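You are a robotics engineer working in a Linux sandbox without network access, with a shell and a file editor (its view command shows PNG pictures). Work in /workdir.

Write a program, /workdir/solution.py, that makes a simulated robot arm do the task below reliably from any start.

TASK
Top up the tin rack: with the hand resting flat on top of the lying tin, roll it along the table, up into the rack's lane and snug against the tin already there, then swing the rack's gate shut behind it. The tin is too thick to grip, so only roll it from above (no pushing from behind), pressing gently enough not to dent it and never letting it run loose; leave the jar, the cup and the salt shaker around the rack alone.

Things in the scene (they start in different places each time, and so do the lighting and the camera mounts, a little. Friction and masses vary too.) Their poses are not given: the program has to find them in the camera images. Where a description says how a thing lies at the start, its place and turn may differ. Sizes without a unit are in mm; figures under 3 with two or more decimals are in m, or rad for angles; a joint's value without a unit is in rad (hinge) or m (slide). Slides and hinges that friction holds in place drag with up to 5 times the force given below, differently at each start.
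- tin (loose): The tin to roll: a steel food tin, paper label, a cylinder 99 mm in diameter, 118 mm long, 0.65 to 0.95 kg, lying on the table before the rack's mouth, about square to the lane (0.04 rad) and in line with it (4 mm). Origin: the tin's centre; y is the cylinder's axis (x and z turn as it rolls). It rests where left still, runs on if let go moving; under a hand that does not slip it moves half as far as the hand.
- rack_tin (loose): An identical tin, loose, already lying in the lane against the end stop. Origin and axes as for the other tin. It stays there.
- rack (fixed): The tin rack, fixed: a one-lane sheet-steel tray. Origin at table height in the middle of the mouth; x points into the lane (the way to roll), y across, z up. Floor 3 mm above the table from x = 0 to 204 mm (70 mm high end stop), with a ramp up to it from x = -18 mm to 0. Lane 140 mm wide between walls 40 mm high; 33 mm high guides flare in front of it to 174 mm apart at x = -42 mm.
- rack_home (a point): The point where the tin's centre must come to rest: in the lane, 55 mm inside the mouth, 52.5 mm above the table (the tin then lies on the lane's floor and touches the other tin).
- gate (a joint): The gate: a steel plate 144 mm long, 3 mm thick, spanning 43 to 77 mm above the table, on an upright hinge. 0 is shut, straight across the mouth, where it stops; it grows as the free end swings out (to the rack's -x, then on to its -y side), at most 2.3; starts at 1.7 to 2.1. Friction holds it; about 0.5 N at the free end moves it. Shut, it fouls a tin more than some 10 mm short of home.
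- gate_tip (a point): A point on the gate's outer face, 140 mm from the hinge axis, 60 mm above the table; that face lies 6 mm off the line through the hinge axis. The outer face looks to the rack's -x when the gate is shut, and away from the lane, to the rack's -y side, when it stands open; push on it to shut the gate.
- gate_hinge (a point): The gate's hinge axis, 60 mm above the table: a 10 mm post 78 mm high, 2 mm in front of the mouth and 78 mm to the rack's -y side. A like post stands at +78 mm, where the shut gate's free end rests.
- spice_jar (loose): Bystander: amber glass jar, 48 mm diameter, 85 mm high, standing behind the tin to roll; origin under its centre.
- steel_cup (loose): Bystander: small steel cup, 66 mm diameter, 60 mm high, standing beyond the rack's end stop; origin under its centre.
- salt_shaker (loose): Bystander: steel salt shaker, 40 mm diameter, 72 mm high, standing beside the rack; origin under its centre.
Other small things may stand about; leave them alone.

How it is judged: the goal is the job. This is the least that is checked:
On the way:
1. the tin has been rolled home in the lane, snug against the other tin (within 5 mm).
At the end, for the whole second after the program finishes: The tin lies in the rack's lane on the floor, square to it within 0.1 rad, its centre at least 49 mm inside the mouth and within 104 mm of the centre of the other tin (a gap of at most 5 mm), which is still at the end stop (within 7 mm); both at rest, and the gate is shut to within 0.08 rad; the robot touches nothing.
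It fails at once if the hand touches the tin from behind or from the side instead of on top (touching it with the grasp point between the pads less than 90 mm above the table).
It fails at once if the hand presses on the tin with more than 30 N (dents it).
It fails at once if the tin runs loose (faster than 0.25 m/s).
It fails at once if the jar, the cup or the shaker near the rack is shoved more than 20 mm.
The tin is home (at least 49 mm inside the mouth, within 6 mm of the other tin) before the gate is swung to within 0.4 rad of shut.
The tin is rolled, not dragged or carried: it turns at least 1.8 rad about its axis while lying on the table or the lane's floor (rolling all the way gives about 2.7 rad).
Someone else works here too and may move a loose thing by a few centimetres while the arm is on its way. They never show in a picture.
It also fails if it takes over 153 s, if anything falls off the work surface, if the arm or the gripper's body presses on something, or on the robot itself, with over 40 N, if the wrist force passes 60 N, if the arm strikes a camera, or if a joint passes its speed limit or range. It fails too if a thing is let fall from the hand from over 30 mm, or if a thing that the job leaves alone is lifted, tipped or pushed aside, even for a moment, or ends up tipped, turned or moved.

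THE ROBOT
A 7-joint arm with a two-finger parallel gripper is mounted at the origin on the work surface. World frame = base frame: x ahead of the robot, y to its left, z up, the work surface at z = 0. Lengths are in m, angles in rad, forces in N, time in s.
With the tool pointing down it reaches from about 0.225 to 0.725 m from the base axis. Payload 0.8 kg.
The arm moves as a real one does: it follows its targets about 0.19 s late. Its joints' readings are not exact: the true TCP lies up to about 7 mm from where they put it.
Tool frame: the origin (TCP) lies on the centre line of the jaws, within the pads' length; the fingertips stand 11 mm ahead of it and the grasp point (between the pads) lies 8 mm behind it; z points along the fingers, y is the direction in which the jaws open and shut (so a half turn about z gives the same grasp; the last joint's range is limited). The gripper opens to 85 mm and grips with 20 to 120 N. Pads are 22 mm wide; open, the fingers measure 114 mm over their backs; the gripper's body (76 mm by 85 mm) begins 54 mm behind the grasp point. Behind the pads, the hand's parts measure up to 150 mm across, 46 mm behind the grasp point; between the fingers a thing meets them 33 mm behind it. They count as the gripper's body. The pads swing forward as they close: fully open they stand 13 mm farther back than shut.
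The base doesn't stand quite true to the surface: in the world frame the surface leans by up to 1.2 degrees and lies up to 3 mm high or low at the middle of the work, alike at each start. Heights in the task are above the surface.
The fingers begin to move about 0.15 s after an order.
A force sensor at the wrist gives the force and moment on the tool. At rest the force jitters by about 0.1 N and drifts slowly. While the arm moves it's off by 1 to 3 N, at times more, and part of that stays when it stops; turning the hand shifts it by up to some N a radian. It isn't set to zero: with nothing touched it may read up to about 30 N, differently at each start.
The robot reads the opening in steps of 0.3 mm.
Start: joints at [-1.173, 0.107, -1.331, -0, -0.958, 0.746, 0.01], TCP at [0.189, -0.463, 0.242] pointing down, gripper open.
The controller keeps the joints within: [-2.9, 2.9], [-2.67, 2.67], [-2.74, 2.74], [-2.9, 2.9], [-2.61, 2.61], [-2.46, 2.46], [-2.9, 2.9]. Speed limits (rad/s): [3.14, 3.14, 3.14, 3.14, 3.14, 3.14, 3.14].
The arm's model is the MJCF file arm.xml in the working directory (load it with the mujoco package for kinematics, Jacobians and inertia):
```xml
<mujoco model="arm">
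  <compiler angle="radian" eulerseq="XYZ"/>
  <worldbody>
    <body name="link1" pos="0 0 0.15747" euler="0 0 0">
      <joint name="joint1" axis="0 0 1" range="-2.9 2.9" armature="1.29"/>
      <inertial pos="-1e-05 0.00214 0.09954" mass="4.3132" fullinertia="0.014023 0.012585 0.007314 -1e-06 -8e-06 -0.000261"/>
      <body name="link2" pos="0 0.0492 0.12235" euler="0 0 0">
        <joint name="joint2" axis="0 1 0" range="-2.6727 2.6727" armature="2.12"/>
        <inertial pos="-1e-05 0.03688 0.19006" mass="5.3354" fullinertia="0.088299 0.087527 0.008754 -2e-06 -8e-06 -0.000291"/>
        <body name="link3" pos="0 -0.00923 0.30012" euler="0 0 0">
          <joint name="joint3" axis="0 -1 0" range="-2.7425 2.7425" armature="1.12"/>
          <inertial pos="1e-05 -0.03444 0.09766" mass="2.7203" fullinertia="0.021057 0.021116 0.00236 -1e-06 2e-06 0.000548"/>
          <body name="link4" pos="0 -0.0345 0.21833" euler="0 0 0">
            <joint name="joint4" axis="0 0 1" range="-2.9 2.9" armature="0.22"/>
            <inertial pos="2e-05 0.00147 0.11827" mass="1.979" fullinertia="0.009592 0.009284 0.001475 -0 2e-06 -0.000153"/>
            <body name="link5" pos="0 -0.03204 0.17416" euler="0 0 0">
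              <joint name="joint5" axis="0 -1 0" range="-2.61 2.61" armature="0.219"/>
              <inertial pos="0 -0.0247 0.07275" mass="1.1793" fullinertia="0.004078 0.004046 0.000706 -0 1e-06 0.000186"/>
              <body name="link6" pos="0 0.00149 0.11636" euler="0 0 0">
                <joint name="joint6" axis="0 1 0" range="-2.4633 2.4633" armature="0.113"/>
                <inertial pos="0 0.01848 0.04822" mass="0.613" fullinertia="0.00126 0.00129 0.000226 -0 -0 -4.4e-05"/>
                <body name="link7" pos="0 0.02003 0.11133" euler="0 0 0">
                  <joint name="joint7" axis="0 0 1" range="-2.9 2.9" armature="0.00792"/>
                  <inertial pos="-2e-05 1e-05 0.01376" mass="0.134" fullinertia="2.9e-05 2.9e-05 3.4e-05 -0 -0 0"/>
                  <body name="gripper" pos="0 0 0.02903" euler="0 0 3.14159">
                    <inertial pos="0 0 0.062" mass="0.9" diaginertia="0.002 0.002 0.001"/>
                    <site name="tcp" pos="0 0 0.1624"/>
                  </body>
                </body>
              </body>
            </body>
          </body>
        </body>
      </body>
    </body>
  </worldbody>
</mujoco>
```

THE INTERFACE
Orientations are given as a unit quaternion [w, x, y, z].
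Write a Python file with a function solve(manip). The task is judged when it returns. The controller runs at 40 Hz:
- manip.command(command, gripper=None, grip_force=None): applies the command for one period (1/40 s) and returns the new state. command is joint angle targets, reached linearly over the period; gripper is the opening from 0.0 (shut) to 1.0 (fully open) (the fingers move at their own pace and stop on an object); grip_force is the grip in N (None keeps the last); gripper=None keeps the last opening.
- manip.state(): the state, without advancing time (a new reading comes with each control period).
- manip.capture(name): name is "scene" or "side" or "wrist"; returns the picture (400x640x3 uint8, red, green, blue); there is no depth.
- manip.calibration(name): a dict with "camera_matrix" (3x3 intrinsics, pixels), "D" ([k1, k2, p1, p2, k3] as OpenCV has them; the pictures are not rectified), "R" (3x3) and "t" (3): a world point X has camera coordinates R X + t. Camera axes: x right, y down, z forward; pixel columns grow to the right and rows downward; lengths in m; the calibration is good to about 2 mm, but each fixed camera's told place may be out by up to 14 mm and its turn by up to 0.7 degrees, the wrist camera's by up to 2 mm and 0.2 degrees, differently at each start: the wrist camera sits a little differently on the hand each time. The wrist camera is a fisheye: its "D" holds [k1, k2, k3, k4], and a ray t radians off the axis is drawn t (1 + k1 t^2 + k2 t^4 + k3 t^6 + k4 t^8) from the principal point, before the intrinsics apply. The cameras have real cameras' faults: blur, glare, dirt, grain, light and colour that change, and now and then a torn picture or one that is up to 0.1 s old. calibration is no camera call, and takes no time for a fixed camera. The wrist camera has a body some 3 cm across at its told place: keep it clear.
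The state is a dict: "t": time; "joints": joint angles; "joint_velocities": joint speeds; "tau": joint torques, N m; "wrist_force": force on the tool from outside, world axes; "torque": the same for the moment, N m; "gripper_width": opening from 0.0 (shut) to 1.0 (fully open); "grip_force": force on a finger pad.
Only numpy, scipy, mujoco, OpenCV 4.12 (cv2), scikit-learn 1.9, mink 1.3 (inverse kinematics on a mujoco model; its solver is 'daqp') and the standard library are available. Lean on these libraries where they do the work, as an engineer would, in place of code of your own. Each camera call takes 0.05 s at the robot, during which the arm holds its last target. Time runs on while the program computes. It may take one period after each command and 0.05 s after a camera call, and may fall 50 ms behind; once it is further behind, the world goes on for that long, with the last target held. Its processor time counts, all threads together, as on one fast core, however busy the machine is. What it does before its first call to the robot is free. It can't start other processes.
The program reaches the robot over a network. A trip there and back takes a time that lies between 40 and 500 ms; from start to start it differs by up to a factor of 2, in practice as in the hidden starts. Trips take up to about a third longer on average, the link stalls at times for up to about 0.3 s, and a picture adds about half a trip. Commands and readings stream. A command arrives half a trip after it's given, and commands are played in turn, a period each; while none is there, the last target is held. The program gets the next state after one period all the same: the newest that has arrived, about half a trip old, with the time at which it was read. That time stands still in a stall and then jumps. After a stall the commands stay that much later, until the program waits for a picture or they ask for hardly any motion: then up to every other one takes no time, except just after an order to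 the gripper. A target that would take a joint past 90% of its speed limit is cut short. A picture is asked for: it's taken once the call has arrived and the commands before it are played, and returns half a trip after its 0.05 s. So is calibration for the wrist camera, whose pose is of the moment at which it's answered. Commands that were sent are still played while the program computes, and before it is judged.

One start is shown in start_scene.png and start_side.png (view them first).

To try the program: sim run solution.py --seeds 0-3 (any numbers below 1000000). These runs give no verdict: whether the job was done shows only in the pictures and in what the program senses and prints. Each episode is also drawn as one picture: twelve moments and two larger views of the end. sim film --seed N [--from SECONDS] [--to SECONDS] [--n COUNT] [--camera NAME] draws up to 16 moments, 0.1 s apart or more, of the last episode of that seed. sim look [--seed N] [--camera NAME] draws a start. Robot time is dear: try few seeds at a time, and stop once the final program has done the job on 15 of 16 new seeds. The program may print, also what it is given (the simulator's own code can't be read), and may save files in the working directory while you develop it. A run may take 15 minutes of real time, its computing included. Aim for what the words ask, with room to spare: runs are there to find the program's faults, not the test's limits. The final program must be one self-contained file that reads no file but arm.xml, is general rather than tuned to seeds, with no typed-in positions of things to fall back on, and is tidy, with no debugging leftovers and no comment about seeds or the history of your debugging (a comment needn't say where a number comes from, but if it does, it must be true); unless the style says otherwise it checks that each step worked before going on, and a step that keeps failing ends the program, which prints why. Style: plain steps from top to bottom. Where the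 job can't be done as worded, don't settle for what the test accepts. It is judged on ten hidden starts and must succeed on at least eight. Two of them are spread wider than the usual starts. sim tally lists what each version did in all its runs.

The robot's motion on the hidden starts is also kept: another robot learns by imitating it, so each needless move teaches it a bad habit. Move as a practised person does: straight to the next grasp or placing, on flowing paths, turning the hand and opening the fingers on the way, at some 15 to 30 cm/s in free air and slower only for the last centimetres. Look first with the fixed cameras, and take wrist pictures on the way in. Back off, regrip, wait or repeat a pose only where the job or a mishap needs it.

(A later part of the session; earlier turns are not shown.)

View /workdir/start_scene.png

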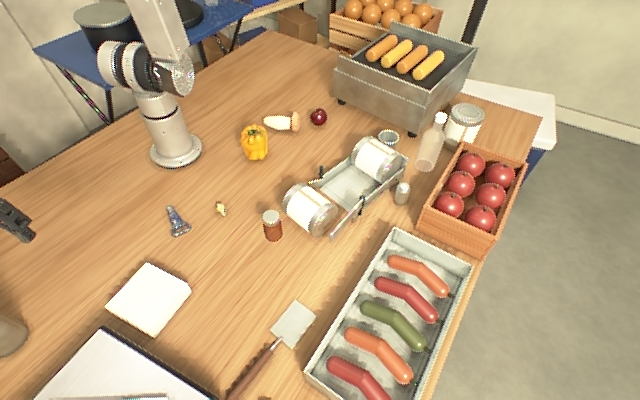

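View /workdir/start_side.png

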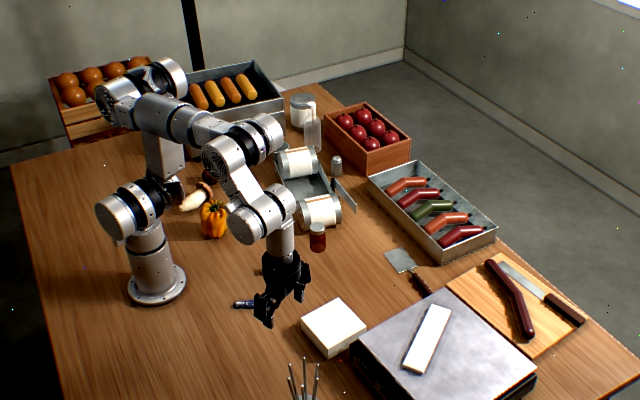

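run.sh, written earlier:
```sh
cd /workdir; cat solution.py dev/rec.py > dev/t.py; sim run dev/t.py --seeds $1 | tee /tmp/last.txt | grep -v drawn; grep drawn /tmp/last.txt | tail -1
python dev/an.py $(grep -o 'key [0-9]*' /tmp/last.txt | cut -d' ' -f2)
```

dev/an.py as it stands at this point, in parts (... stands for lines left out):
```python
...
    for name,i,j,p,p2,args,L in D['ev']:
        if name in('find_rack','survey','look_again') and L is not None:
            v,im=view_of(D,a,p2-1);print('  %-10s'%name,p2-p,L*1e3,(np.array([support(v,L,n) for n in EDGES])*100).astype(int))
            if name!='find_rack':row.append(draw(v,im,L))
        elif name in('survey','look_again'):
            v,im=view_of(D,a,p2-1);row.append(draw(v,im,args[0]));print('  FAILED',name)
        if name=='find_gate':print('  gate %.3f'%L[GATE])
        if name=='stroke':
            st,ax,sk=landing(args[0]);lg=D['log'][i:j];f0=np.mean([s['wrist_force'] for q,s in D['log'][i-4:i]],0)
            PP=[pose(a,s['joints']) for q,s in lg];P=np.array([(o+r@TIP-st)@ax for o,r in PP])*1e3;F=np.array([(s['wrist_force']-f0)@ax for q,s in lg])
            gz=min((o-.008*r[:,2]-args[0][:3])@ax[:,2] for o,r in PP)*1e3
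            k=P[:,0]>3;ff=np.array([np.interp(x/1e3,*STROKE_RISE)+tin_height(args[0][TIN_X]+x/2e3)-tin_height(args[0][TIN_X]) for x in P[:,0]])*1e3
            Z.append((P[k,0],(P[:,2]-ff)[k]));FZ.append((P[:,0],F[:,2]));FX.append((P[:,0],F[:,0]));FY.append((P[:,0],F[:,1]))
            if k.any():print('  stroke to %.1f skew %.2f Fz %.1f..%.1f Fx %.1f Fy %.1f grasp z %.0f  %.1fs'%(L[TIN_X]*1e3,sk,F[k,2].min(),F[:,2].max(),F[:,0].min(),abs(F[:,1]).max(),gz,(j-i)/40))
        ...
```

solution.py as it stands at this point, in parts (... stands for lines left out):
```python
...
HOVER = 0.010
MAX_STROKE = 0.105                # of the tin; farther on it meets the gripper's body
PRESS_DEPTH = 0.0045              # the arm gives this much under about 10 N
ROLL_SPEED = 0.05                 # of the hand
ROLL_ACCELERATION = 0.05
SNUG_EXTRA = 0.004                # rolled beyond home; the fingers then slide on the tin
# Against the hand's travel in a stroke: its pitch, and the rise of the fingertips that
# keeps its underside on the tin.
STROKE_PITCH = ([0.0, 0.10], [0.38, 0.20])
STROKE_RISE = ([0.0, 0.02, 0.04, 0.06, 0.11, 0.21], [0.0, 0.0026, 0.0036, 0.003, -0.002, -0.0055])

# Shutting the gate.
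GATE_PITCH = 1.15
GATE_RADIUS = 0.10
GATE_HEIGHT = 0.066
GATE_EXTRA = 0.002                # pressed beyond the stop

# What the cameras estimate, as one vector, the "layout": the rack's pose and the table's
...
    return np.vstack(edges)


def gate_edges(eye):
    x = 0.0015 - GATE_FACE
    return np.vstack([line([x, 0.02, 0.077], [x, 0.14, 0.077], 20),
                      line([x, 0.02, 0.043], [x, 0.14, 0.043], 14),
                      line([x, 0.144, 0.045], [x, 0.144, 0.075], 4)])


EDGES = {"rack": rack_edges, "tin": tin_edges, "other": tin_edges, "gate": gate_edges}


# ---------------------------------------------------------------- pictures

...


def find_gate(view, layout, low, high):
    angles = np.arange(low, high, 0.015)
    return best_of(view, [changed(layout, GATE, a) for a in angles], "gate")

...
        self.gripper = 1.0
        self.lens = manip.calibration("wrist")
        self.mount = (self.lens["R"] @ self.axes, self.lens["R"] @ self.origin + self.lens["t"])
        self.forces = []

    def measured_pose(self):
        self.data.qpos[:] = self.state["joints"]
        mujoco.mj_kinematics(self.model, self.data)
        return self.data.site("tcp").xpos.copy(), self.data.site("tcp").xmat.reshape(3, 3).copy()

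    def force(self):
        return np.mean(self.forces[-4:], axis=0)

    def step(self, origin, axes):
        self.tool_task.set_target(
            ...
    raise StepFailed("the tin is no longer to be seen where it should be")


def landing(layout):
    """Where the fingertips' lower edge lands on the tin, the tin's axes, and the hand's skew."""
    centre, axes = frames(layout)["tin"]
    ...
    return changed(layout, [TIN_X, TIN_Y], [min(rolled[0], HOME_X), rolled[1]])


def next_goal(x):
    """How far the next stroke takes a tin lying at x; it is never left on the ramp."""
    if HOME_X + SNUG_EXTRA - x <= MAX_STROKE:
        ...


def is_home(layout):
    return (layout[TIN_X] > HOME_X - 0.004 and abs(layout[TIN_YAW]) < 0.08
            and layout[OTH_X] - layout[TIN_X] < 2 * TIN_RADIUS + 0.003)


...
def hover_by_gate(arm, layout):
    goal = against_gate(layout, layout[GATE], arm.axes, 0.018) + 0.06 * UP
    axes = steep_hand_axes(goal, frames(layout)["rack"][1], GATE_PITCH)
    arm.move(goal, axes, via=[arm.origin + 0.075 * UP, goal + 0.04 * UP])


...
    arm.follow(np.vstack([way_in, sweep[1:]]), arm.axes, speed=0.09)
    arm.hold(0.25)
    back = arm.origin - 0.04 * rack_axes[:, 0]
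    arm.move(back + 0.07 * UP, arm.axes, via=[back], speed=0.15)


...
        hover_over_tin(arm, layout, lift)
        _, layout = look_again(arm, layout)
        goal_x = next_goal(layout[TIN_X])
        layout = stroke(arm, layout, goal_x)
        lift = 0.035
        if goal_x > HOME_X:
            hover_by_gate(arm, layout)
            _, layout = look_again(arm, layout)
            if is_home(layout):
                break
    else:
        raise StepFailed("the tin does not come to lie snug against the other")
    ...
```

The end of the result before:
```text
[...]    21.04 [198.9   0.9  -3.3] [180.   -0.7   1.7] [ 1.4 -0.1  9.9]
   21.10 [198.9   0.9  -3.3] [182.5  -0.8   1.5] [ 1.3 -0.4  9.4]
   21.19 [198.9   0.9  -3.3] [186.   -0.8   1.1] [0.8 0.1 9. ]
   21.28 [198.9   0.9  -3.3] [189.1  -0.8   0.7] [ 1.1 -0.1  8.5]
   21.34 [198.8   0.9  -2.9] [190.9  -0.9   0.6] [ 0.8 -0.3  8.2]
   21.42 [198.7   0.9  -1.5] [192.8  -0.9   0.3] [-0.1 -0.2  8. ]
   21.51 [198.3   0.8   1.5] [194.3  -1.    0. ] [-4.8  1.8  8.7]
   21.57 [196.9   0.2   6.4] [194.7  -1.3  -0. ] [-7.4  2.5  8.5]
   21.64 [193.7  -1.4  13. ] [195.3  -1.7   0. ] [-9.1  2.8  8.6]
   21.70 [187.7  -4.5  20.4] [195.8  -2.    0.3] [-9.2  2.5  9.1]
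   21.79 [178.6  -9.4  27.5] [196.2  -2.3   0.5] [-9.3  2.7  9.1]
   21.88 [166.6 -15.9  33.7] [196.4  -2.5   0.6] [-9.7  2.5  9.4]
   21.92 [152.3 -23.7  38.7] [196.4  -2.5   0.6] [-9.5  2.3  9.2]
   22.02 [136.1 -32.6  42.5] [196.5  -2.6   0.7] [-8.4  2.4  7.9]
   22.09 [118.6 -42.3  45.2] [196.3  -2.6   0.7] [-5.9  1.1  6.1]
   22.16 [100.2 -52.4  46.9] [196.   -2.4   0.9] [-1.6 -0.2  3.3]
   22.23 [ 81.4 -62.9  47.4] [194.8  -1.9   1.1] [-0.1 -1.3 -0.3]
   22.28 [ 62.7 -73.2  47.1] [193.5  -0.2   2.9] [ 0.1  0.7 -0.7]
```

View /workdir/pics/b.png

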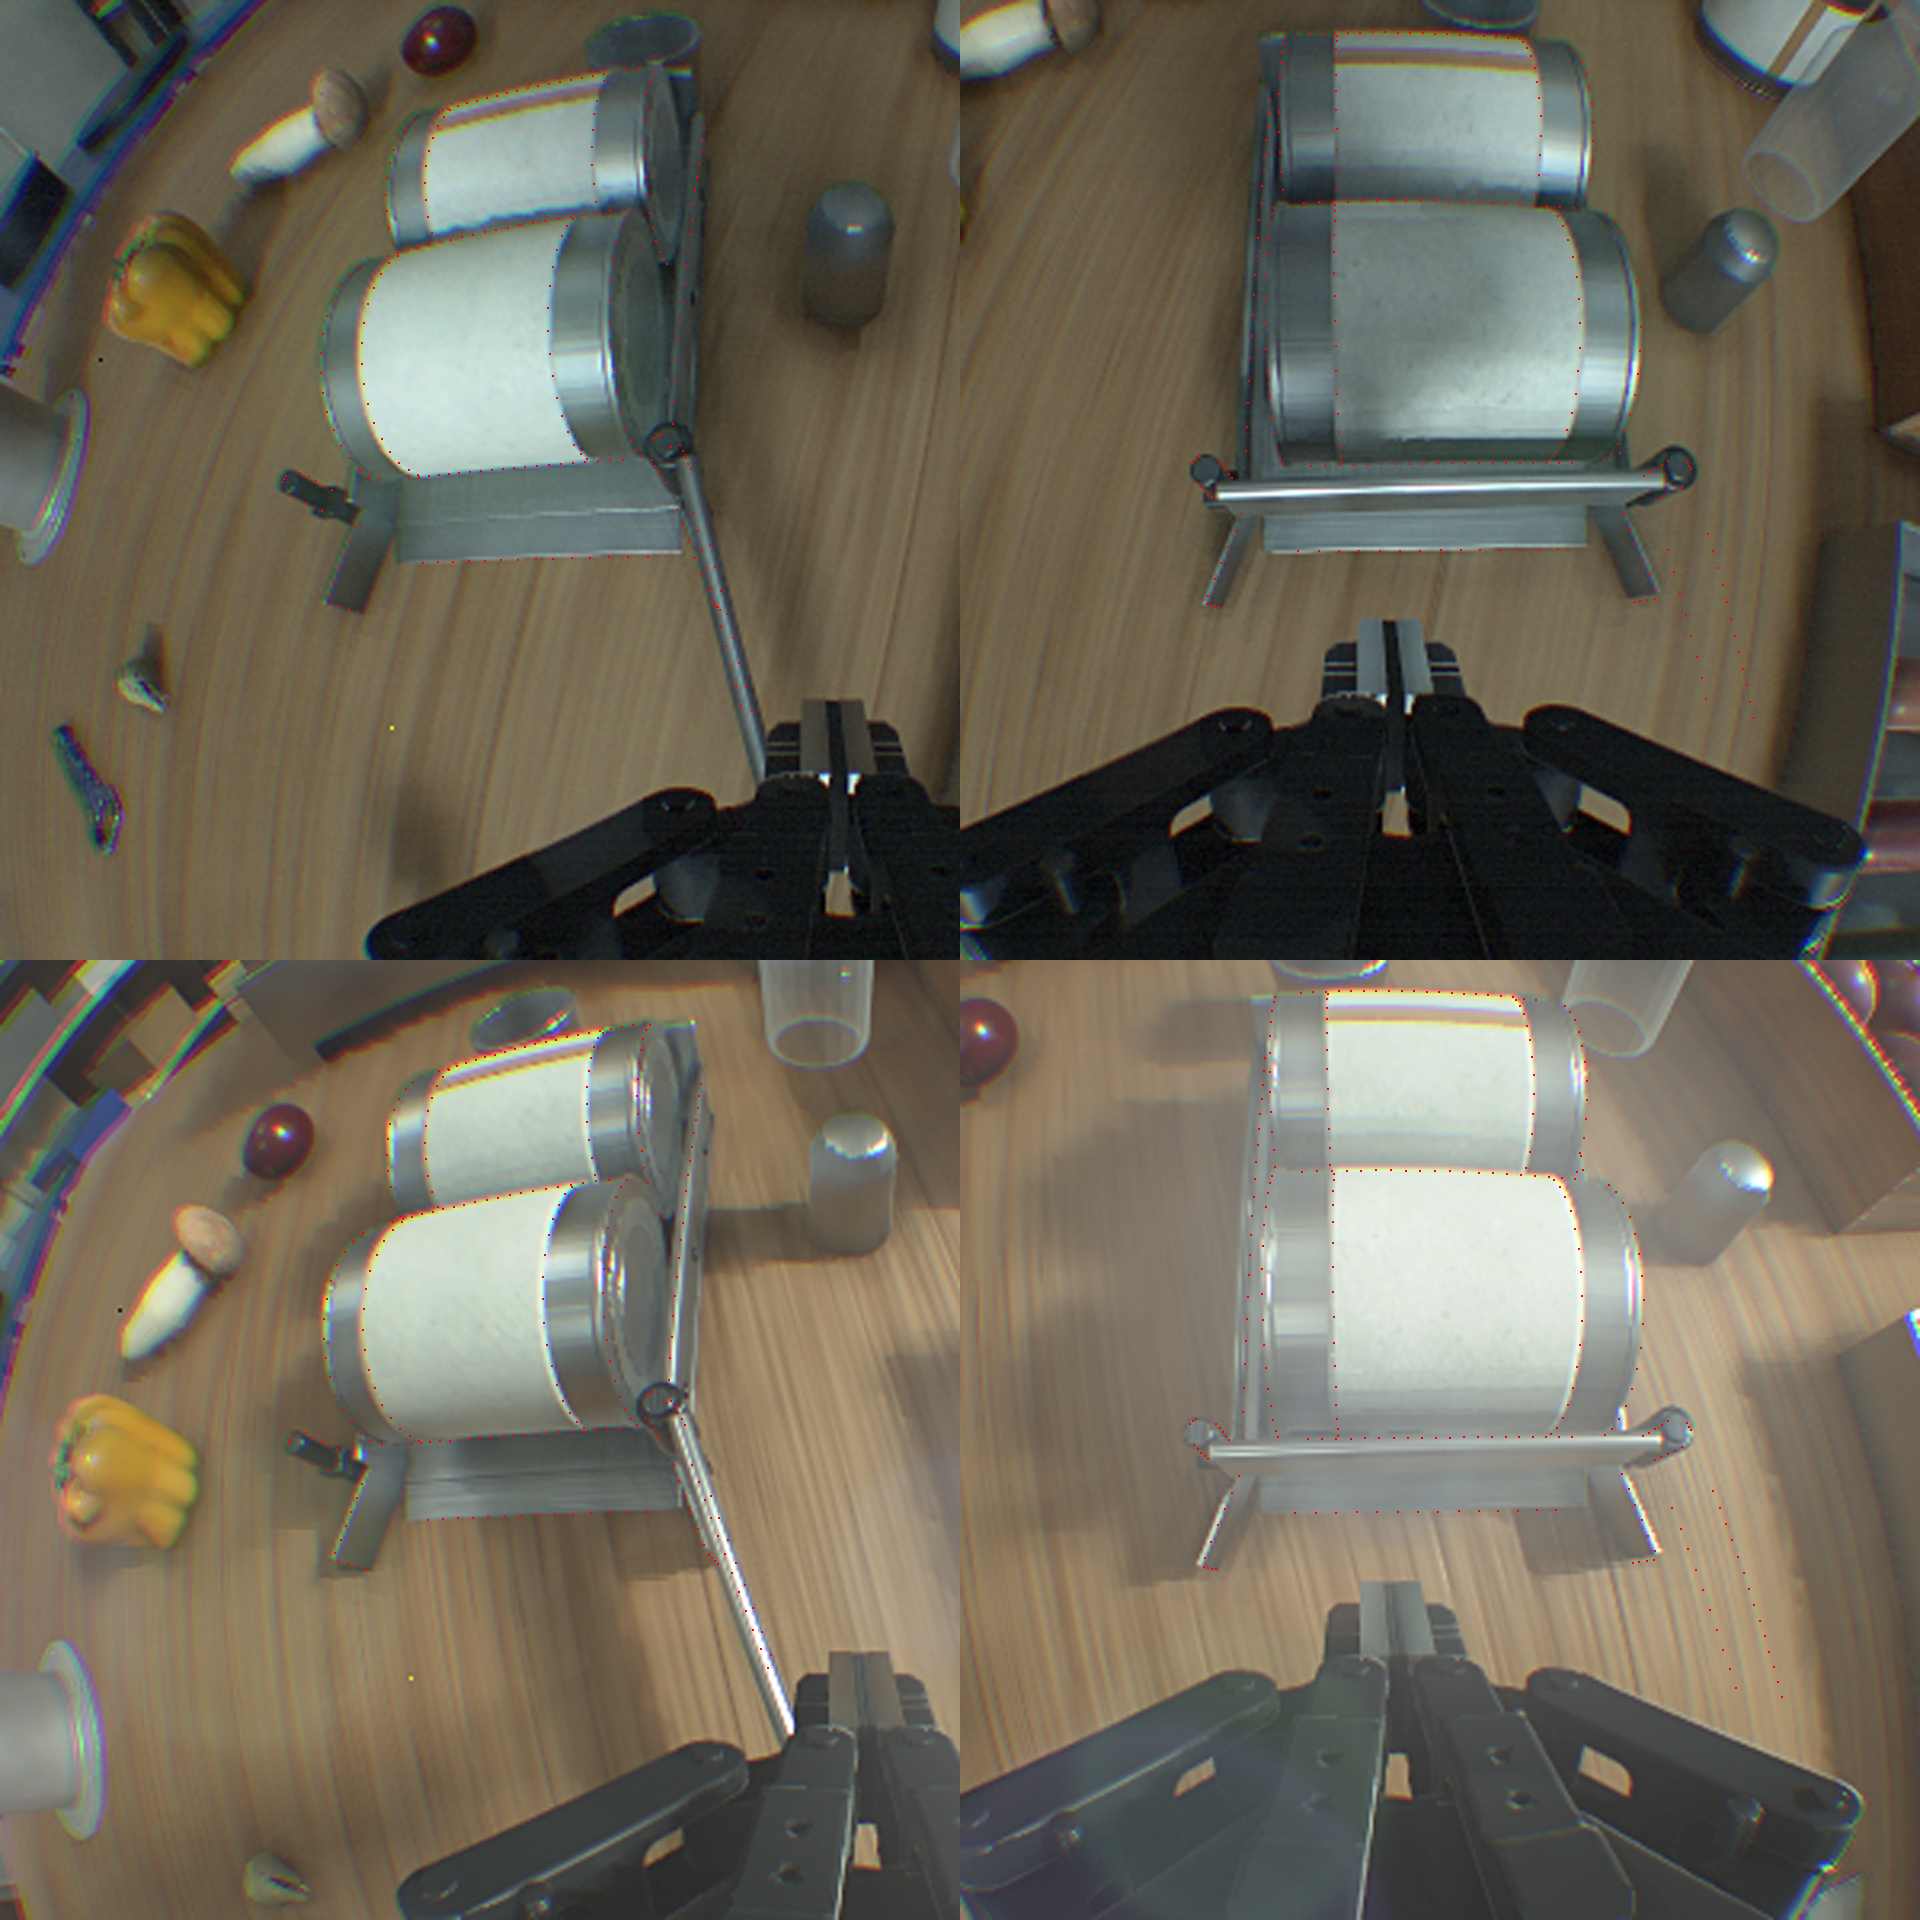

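```bash
cd /workdir; python - <<'E'
s=open('solution.py').read()
def rep(a,b):
    global s
    assert a in s,a
    s=s.replace(a,b)
rep("ROLL_SPEED = 0.05 ","ROLL_SPEED = 0.06 ")
rep("SNUG_EXTRA = 0.004                # rolled beyond home; the fingers then slide on the tin","SNUG_EXTRA = 0.005                # aimed beyond home, so that the tin is pressed snug\nSNUG_FORCE = 2.5                  # the push back that shows it has met the other tin")
rep("STROKE_RISE = ([0.0, 0.02, 0.04, 0.06, 0.11, 0.21], [0.0, 0.0026, 0.0036, 0.003, -0.002, -0.0055])","STROKE_RISE = ([0.0, 0.02, 0.04, 0.06, 0.10, 0.16, 0.21],\n               [0.0, 0.0026, 0.0036, 0.003, -0.0007, -0.001, -0.0032])")
rep("GATE_EXTRA = 0.002 ","GATE_EXTRA = 0.005 ")
a=s.index("def gate_edges");b=s.index("EDGES = ")
s=s[:a]+'''def gate_edges(eye):
    x = 0.0015 - GATE_FACE
    edges = [line([x, 0.02, 0.043], [x, 0.14, 0.043], 14), line([x, 0.144, 0.045], [x, 0.144, 0.075], 4)]
    flank = 0.0025 * unit(np.cross([0, 1, 0], eye - [x, 0, 0.076]))
    for side in (-flank, flank):                                  # the rolled top edge
        edges.append(line(side + [x, 0.02, 0.076], side + [x, 0.14, 0.076], 14))
    return np.vstack(edges)


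'''+s[b:]
rep("np.arange(low, high, 0.015)","np.arange(low, high, 0.012)")
rep('''        self.forces = []
''','''        self.forces = []                                       # every wrist reading so far
        self.zero = np.zeros(3)
''')
rep('''    def force(self):
        return np.mean(self.forces[-4:], axis=0)
''','''    def tare(self):
        self.zero = np.mean(self.forces[-3:] + [self.state["wrist_force"]], axis=0)

    def force(self):
        return np.mean(self.forces[-4:], axis=0) - self.zero

    def peak_force(self, since, direction):
        along = (np.array(self.forces[since:]) - self.zero) @ direction
        return np.convolve(along, np.ones(4) / 4, "valid").max()
''')
a=s.index("def landing");b=s.index("def next_goal")
s=s[:a]+'''class Stroke:
    """The hand's path that rolls the tin to goal_x; the tin moves half as far as the hand."""

    def __init__(self, layout, goal_x):
        centre, self.tin_axes = frames(layout)["tin"]
        self.tin_x = layout[TIN_X]
        length = 2 * (goal_x - self.tin_x)
        # A short stroke joins the path part way, so that it too ends past the tin's crest.
        self.first = np.clip(0.06 - length, 0, 0.05)
        self.last = self.first + length
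        behind = TIN_RADIUS * np.sin(LANDING_ANGLE) + self.first / 2
        self.origin = centre + self.tin_axes @ [-behind, -0.01, TIN_RADIUS * np.cos(LANDING_ANGLE)]
        self.skew = least_turn(
            self.origin, lambda skew: hand_axes(self.tin_axes, STROKE_PITCH[1][0], skew), SKEW, 0.8)

    def rise(self, travel):
        climb = tin_height(self.tin_x + (travel - self.first) / 2) - tin_height(self.tin_x)
        return np.interp(travel, *STROKE_RISE) + climb

    def pose(self, travel, height, drift=0.0):
        axes = hand_axes(self.tin_axes, np.interp(travel, *STROKE_PITCH), self.skew)
        tip = self.origin + self.tin_axes @ [travel, drift, self.rise(travel) + height]
        return tip - axes @ TIP, axes

    def height(self, origin, axes):
        """How far above the path a hand in this pose is."""
        travel, _, height = (origin + axes @ TIP - self.origin) @ self.tin_axes
        return height - self.rise(travel)


def hover_over_tin(arm, layout, lift):
    stroke = Stroke(layout, next_goal(layout[TIN_X]))
    goal, axes = stroke.pose(stroke.first, HOVER)
    arm.gripper = 0.0
    arm.move(goal, axes, via=[arm.origin + lift * UP, goal + 0.015 * UP], speed=0.15)


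def roll(arm, layout, goal_x):
    """Lay the hand on the tin and roll it to goal_x. Returns where it should now lie."""
    stroke = Stroke(layout, goal_x)
    travel, height, drift, speed, landed = stroke.first, -0.002, 0.0, 0.0, False
    arm.tare()
    arm.move(*stroke.pose(travel, height), speed=0.1)
    while travel < stroke.last:
        ahead, sideways, pressing = arm.force() @ stroke.tin_axes
        landed = landed or pressing > 4
        if height < -0.016 or pressing > 22 or ahead < -9 or (landed and pressing < 1):
            print(f"A stroke ended early, pressing with {pressing:.0f} N and pushing with {-ahead:.0f} N.")
            break
        # The arm is the spring: aim a little below where the tin is holding the hand.
        wanted = stroke.height(*arm.measured_pose()) - PRESS_DEPTH
        if landed or wanted < height:
            height += np.clip(0.2 * (wanted - height), -0.012 * DT, 0.03 * DT)
        if landed:
            braking = np.sqrt(2 * ROLL_ACCELERATION * (stroke.last - travel))
            speed = min(speed + 2 * ROLL_ACCELERATION * DT, ROLL_SPEED, braking + 0.001)
            travel += speed * DT
            drift += 0.0006 * sideways * DT                        # go with the tin's own heading
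        arm.step(*stroke.pose(travel, height, drift))
    rolled = layout[[TIN_X, TIN_Y]] + (travel - stroke.first) / 2 * turn(UP, layout[TIN_YAW])[:2, 0]
    return changed(layout, [TIN_X, TIN_Y], [min(rolled[0], HOME_X), rolled[1]])


def let_go(arm):
    """Let the tin come to rest, then rise straight off it so that it is not set rolling."""
    arm.hold(0.25)
    for speed in np.linspace(0.005, 0.04, 20):
        arm.step(arm.origin + speed * DT * UP, arm.axes)


'''+s[b:]
rep('''    return (layout[TIN_X] > HOME_X - 0.004 and abs(layout[TIN_YAW]) < 0.08
            and layout[OTH_X] - layout[TIN_X] < 2 * TIN_RADIUS + 0.003)''','''    return (layout[TIN_X] > HOME_X - 0.004 and abs(layout[TIN_YAW]) < 0.08
            and layout[OTH_X] - layout[TIN_X] < 2 * TIN_RADIUS + 0.004)''')
rep('''        layout = stroke(arm, layout, goal_x)
        lift = 0.035
''','''        layout = roll(arm, layout, goal_x)
        stroke_end = len(arm.forces)
        let_go(arm)
        lift = 0.025
''')
rep('''            if is_home(layout):
                break''','''            push_back = arm.peak_force(stroke_end, -frames(layout)["rack"][1][:, 0])
            if push_back > SNUG_FORCE and is_home(layout):
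                break''')
rep("via=[arm.origin + 0.075 * UP, goal + 0.04 * UP]","via=[arm.origin + 0.06 * UP, goal + 0.04 * UP]")
rep("back + 0.07 * UP","back + 0.08 * UP")
open('solution.py','w').write(s)
s=open('dev/rec.py').read();s=s.replace("'stroke'","'roll'");open('dev/rec.py','w').write(s)
s=open('dev/an.py').read()
rep("name=='stroke'","name=='roll'")
rep("st,ax,sk=landing(args[0]);lg=D['log'][i:j]","K=Stroke(*args);st,ax,sk=K.origin,K.tin_axes,K.skew;lg=D['log'][i:j+55]")
rep("k=P[:,0]>3;ff=np.array([np.interp(x/1e3,*STROKE_RISE)+tin_height(args[0][TIN_X]+x/2e3)-tin_height(args[0][TIN_X]) for x in P[:,0]])*1e3","k=(P[:,0]>K.first*1e3+3)&(np.arange(len(P))>50)&(np.arange(len(P))<j-i+10);ff=np.array([K.rise(x/1e3) for x in P[:,0]])*1e3;off=np.where(F[:,2]>1.5)[0];off=off[-1] if len(off) else 0;print('    end cmd %.1f max %.1f at release %.1f  |F| %.1f'%(K.last*1e3,P[:,0].max(),P[min(off+1,len(P)-1),0],np.linalg.norm(F,axis=1).max()))")
rep("if name!='find_rack':row.append(draw(v,im,L))","if name!='find_rack':row.append(draw(v,im,L if name=='survey' or len(row)<4 else D['ev'][-1][6]))")
open('dev/an.py','w').write(s)
E
python dev/an.py >/dev/null 2>&1; bash dev/run.sh 4-7
```

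View /workdir/pics/a.png

View /workdir/pics/b.png

```text
seed 4: ran (32.47 s, 0.44 s of it while the program computed)
  peaks (forces smoothed over 0.04 s; joint_speed as a share of its limit): {'wrist_N': 11.02, 'joint_speed': 0.41}
  printed:
    The tin is home and the gate is shut.
    key 447072
seed 5: ran (32.0 s, 0.53 s of it while the program computed)
  peaks (forces smoothed over 0.04 s; joint_speed as a share of its limit): {'wrist_N': 12.1, 'joint_speed': 0.48}
  printed:
    The tin is home and the gate is shut.
    key 477083
seed 6: ran (28.95 s, 0.6 s of it while the program computed)
  peaks (forces smoothed over 0.04 s; joint_speed as a share of its limit): {'wrist_N': 9.92, 'joint_speed': 0.47}
  printed:
    Stopped: the tin is no longer to be seen where it should be
    key 475473
seed 7: ran (30.85 s, 0.44 s of it while the program computed)
  peaks (forces smoothed over 0.04 s; joint_speed as a share of its limit): {'wrist_N': 10.25, 'joint_speed': 0.46}
  printed:
    The tin is home and the gate is shut.
    key 477240
4 run
seed 7 drawn, picture: /workdir/pics/film_15_7.png
447072
  find_rack  1 [ 540.   157.     0.  1340.5    0.     0.   -96.2   -3.6  -18.6  153.    -3.8    2.2 1900. ] [92 89 88 56]
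  gate 2.136
  survey     1 [ 558.2  156.1   -1.5 1341.4  -10.3   -6.4  -96.5   -3.    -1.   152.     2.5   11.5 2136. ] [92 95 98 71]
  look_again 1 [ 556.8  155.8   -1.2 1337.2  -10.2   -6.6  -95.8   -2.1    0.3  153.1    2.8   12.4 2136. ] [ 77  83 100  62]
    end cmd 123.6 max 123.5 at release 122.1  |F| 9.4
  stroke to -34.0 skew 0.25 Fz 5.4..9.4 Fx -1.9 Fy 2.1 grasp z 107  4.5s
  look_again 1 [ 558.7  153.1   -2.  1335.7  -11.3   -6.8  -34.8   -2.7    6.2  152.8    3.1   14.5 2136. ] [89 92 94 60]
    end cmd 189.6 max 188.2 at release 187.8  |F| 11.3
  stroke to 55.0 skew 0.25 Fz 5.8..9.1 Fx -7.2 Fy 2.9 grasp z 109  5.7s
  look_again 1 [ 557.9  154.3   -3.8 1345.7  -11.8   -7.    57.1   -6.2   11.9  153.4   -2.    17.7 2136. ] [95 99 98 91]
  gate force 7.4
  look_again 1 [ 559.8  155.3   -1.4 1342.1  -11.    -6.9   54.8   -3.4   14.1  153.8    1.7   13.1 2136. ] [87 96 97 70]
  gate -0.030
477083
  find_rack  1 [ 543.1   56.2    0.  1473.8    0.     0.  -124.8   -0.2  -35.1  152.7   -3.6    6.7 1900. ] [87 96 93 41]
  gate 1.848
  survey     1 [ 548.5   66.6   -0.3 1450.6  -11.6   -4.6 -127.    -3.6  -16.4  154.     3.3    4.7 1848. ] [88 97 94 84]
  look_again 1 [ 547.7   66.4    0.1 1449.5  -11.9   -4.9 -127.7   -3.3  -21.3  153.4    3.6    6.  1848. ] [93 82 94 64]
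    end cmd 187.4 max 187.7 at release 186.3  |F| 11.7
  stroke to -34.0 skew 0.25 Fz 7.7..11.7 Fx -1.8 Fy 0.9 grasp z 105  5.5s
  look_again 1 [ 547.8   65.7   -1.1 1451.1  -12.7   -4.8  -34.6   -5.8  -14.   153.1    2.4    8.  1848. ] [93 91 95  0]
    end cmd 189.2 max 189.1 at release 186.9  |F| 11.8
  stroke to 55.0 skew 0.25 Fz 5.9..9.1 Fx -7.8 Fy 2.4 grasp z 109  5.5s
  look_again 1 [ 548.5   66.    -2.  1462.8  -13.3   -4.6   56.8   -8.7   -4.7  153.7   -1.7   15.  1848. ] [ 90  97  96 100]
  gate force 9.1
  look_again 1 [ 549.8   66.5   -0.1 1461.1  -13.2   -4.5   52.9   -7.5    6.8  154.8   -0.4   11.1 1848. ] [83 93 95 72]
  gate -0.006
475473
  find_rack  1 [ 506.5   48.6    0.  1506.9    0.     0.   -75.6   -2.1  -25.5  154.    -5.6    1.3 1900. ] [94 95 86 39]
  gate 1.788
  survey     1 [ 512.    46.3    0.5 1510.3  -14.6   -0.3  -78.1   -0.1   -7.6  152.2   -1.    -0.7 1788. ] [86 93 96 91]
  look_again 1 [ 510.1   44.1    0.4 1509.5  -14.6   -1.   -77.     0.4   -2.6  153.1   -1.7    1.1 1788. ] [84 96 84 53]
    end cmd 86.1 max 85.2 at release 84.3  |F| 9.1
  stroke to -34.0 skew 0.25 Fz 7.4..8.9 Fx -2.1 Fy 1.5 grasp z 109  4.0s
  look_again 1 [ 511.    41.4   -1.  1512.4  -15.8   -1.3  -33.6    0.6   -8.6  152.9   -1.8    1.8 1788. ] [ 83 100  92   0]
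    end cmd 187.2 max 186.3 at release 185.4  |F| 10.2
  stroke to 55.0 skew 0.25 Fz 6.8..10.1 Fx -3.1 Fy 1.7 grasp z 110  5.6s
  look_again 1 [ 510.6   43.7   -1.5 1516.1  -16.5   -1.1   55.9   -2.1   -3.9  153.2   -3.2    1.  1788. ] [86 97 93 92]
  FAILED look_again
477240
  find_rack  1 [ 525.1   96.9    0.  1418.7    0.     0.  -112.     0.8   19.6  153.6   -4.5   -0.9 1900. ] [93 90 89 36]
  gate 1.812
  survey     1 [ 534.9   89.     0.2 1426.7   -9.6   -2.7 -112.9    1.3   36.7  152.4    0.7    6.9 1812. ] [91 97 99 89]
  look_again 1 [ 533.9   89.4   -0.5 1430.8  -10.7   -2.9 -113.7    3.    33.4  151.7   -0.1    8.  1812. ] [ 87  89 100  70]
    end cmd 159.3 max 159.2 at release 157.8  |F| 10.3
  stroke to -34.0 skew 0.25 Fz 7.9..10.3 Fx -1.8 Fy 2.0 grasp z 107  5.0s
  look_again 1 [ 534.8   88.2   -2.3 1433.4  -11.4   -2.6  -34.3    4.4   29.3  152.2   -0.4    9.1 1812. ] [ 82 100  94   0]
    end cmd 188.6 max 188.1 at release 186.8  |F| 10.6
  stroke to 55.0 skew 0.25 Fz 6.5..9.7 Fx -6.2 Fy 2.7 grasp z 110  5.3s
  look_again 1 [ 535.7   88.9   -2.6 1435.8  -11.7   -1.8   56.6    6.1    8.7  153.    -2.1   13.3 1812. ] [91 97 94 54]
  gate force 5.6
  look_again 1 [ 537.5   89.1    0.6 1430.1  -10.5   -1.4   54.4    7.4    2.7  153.5    1.     9.6 1812. ] [80 97 97 75]
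  gate -0.018
```

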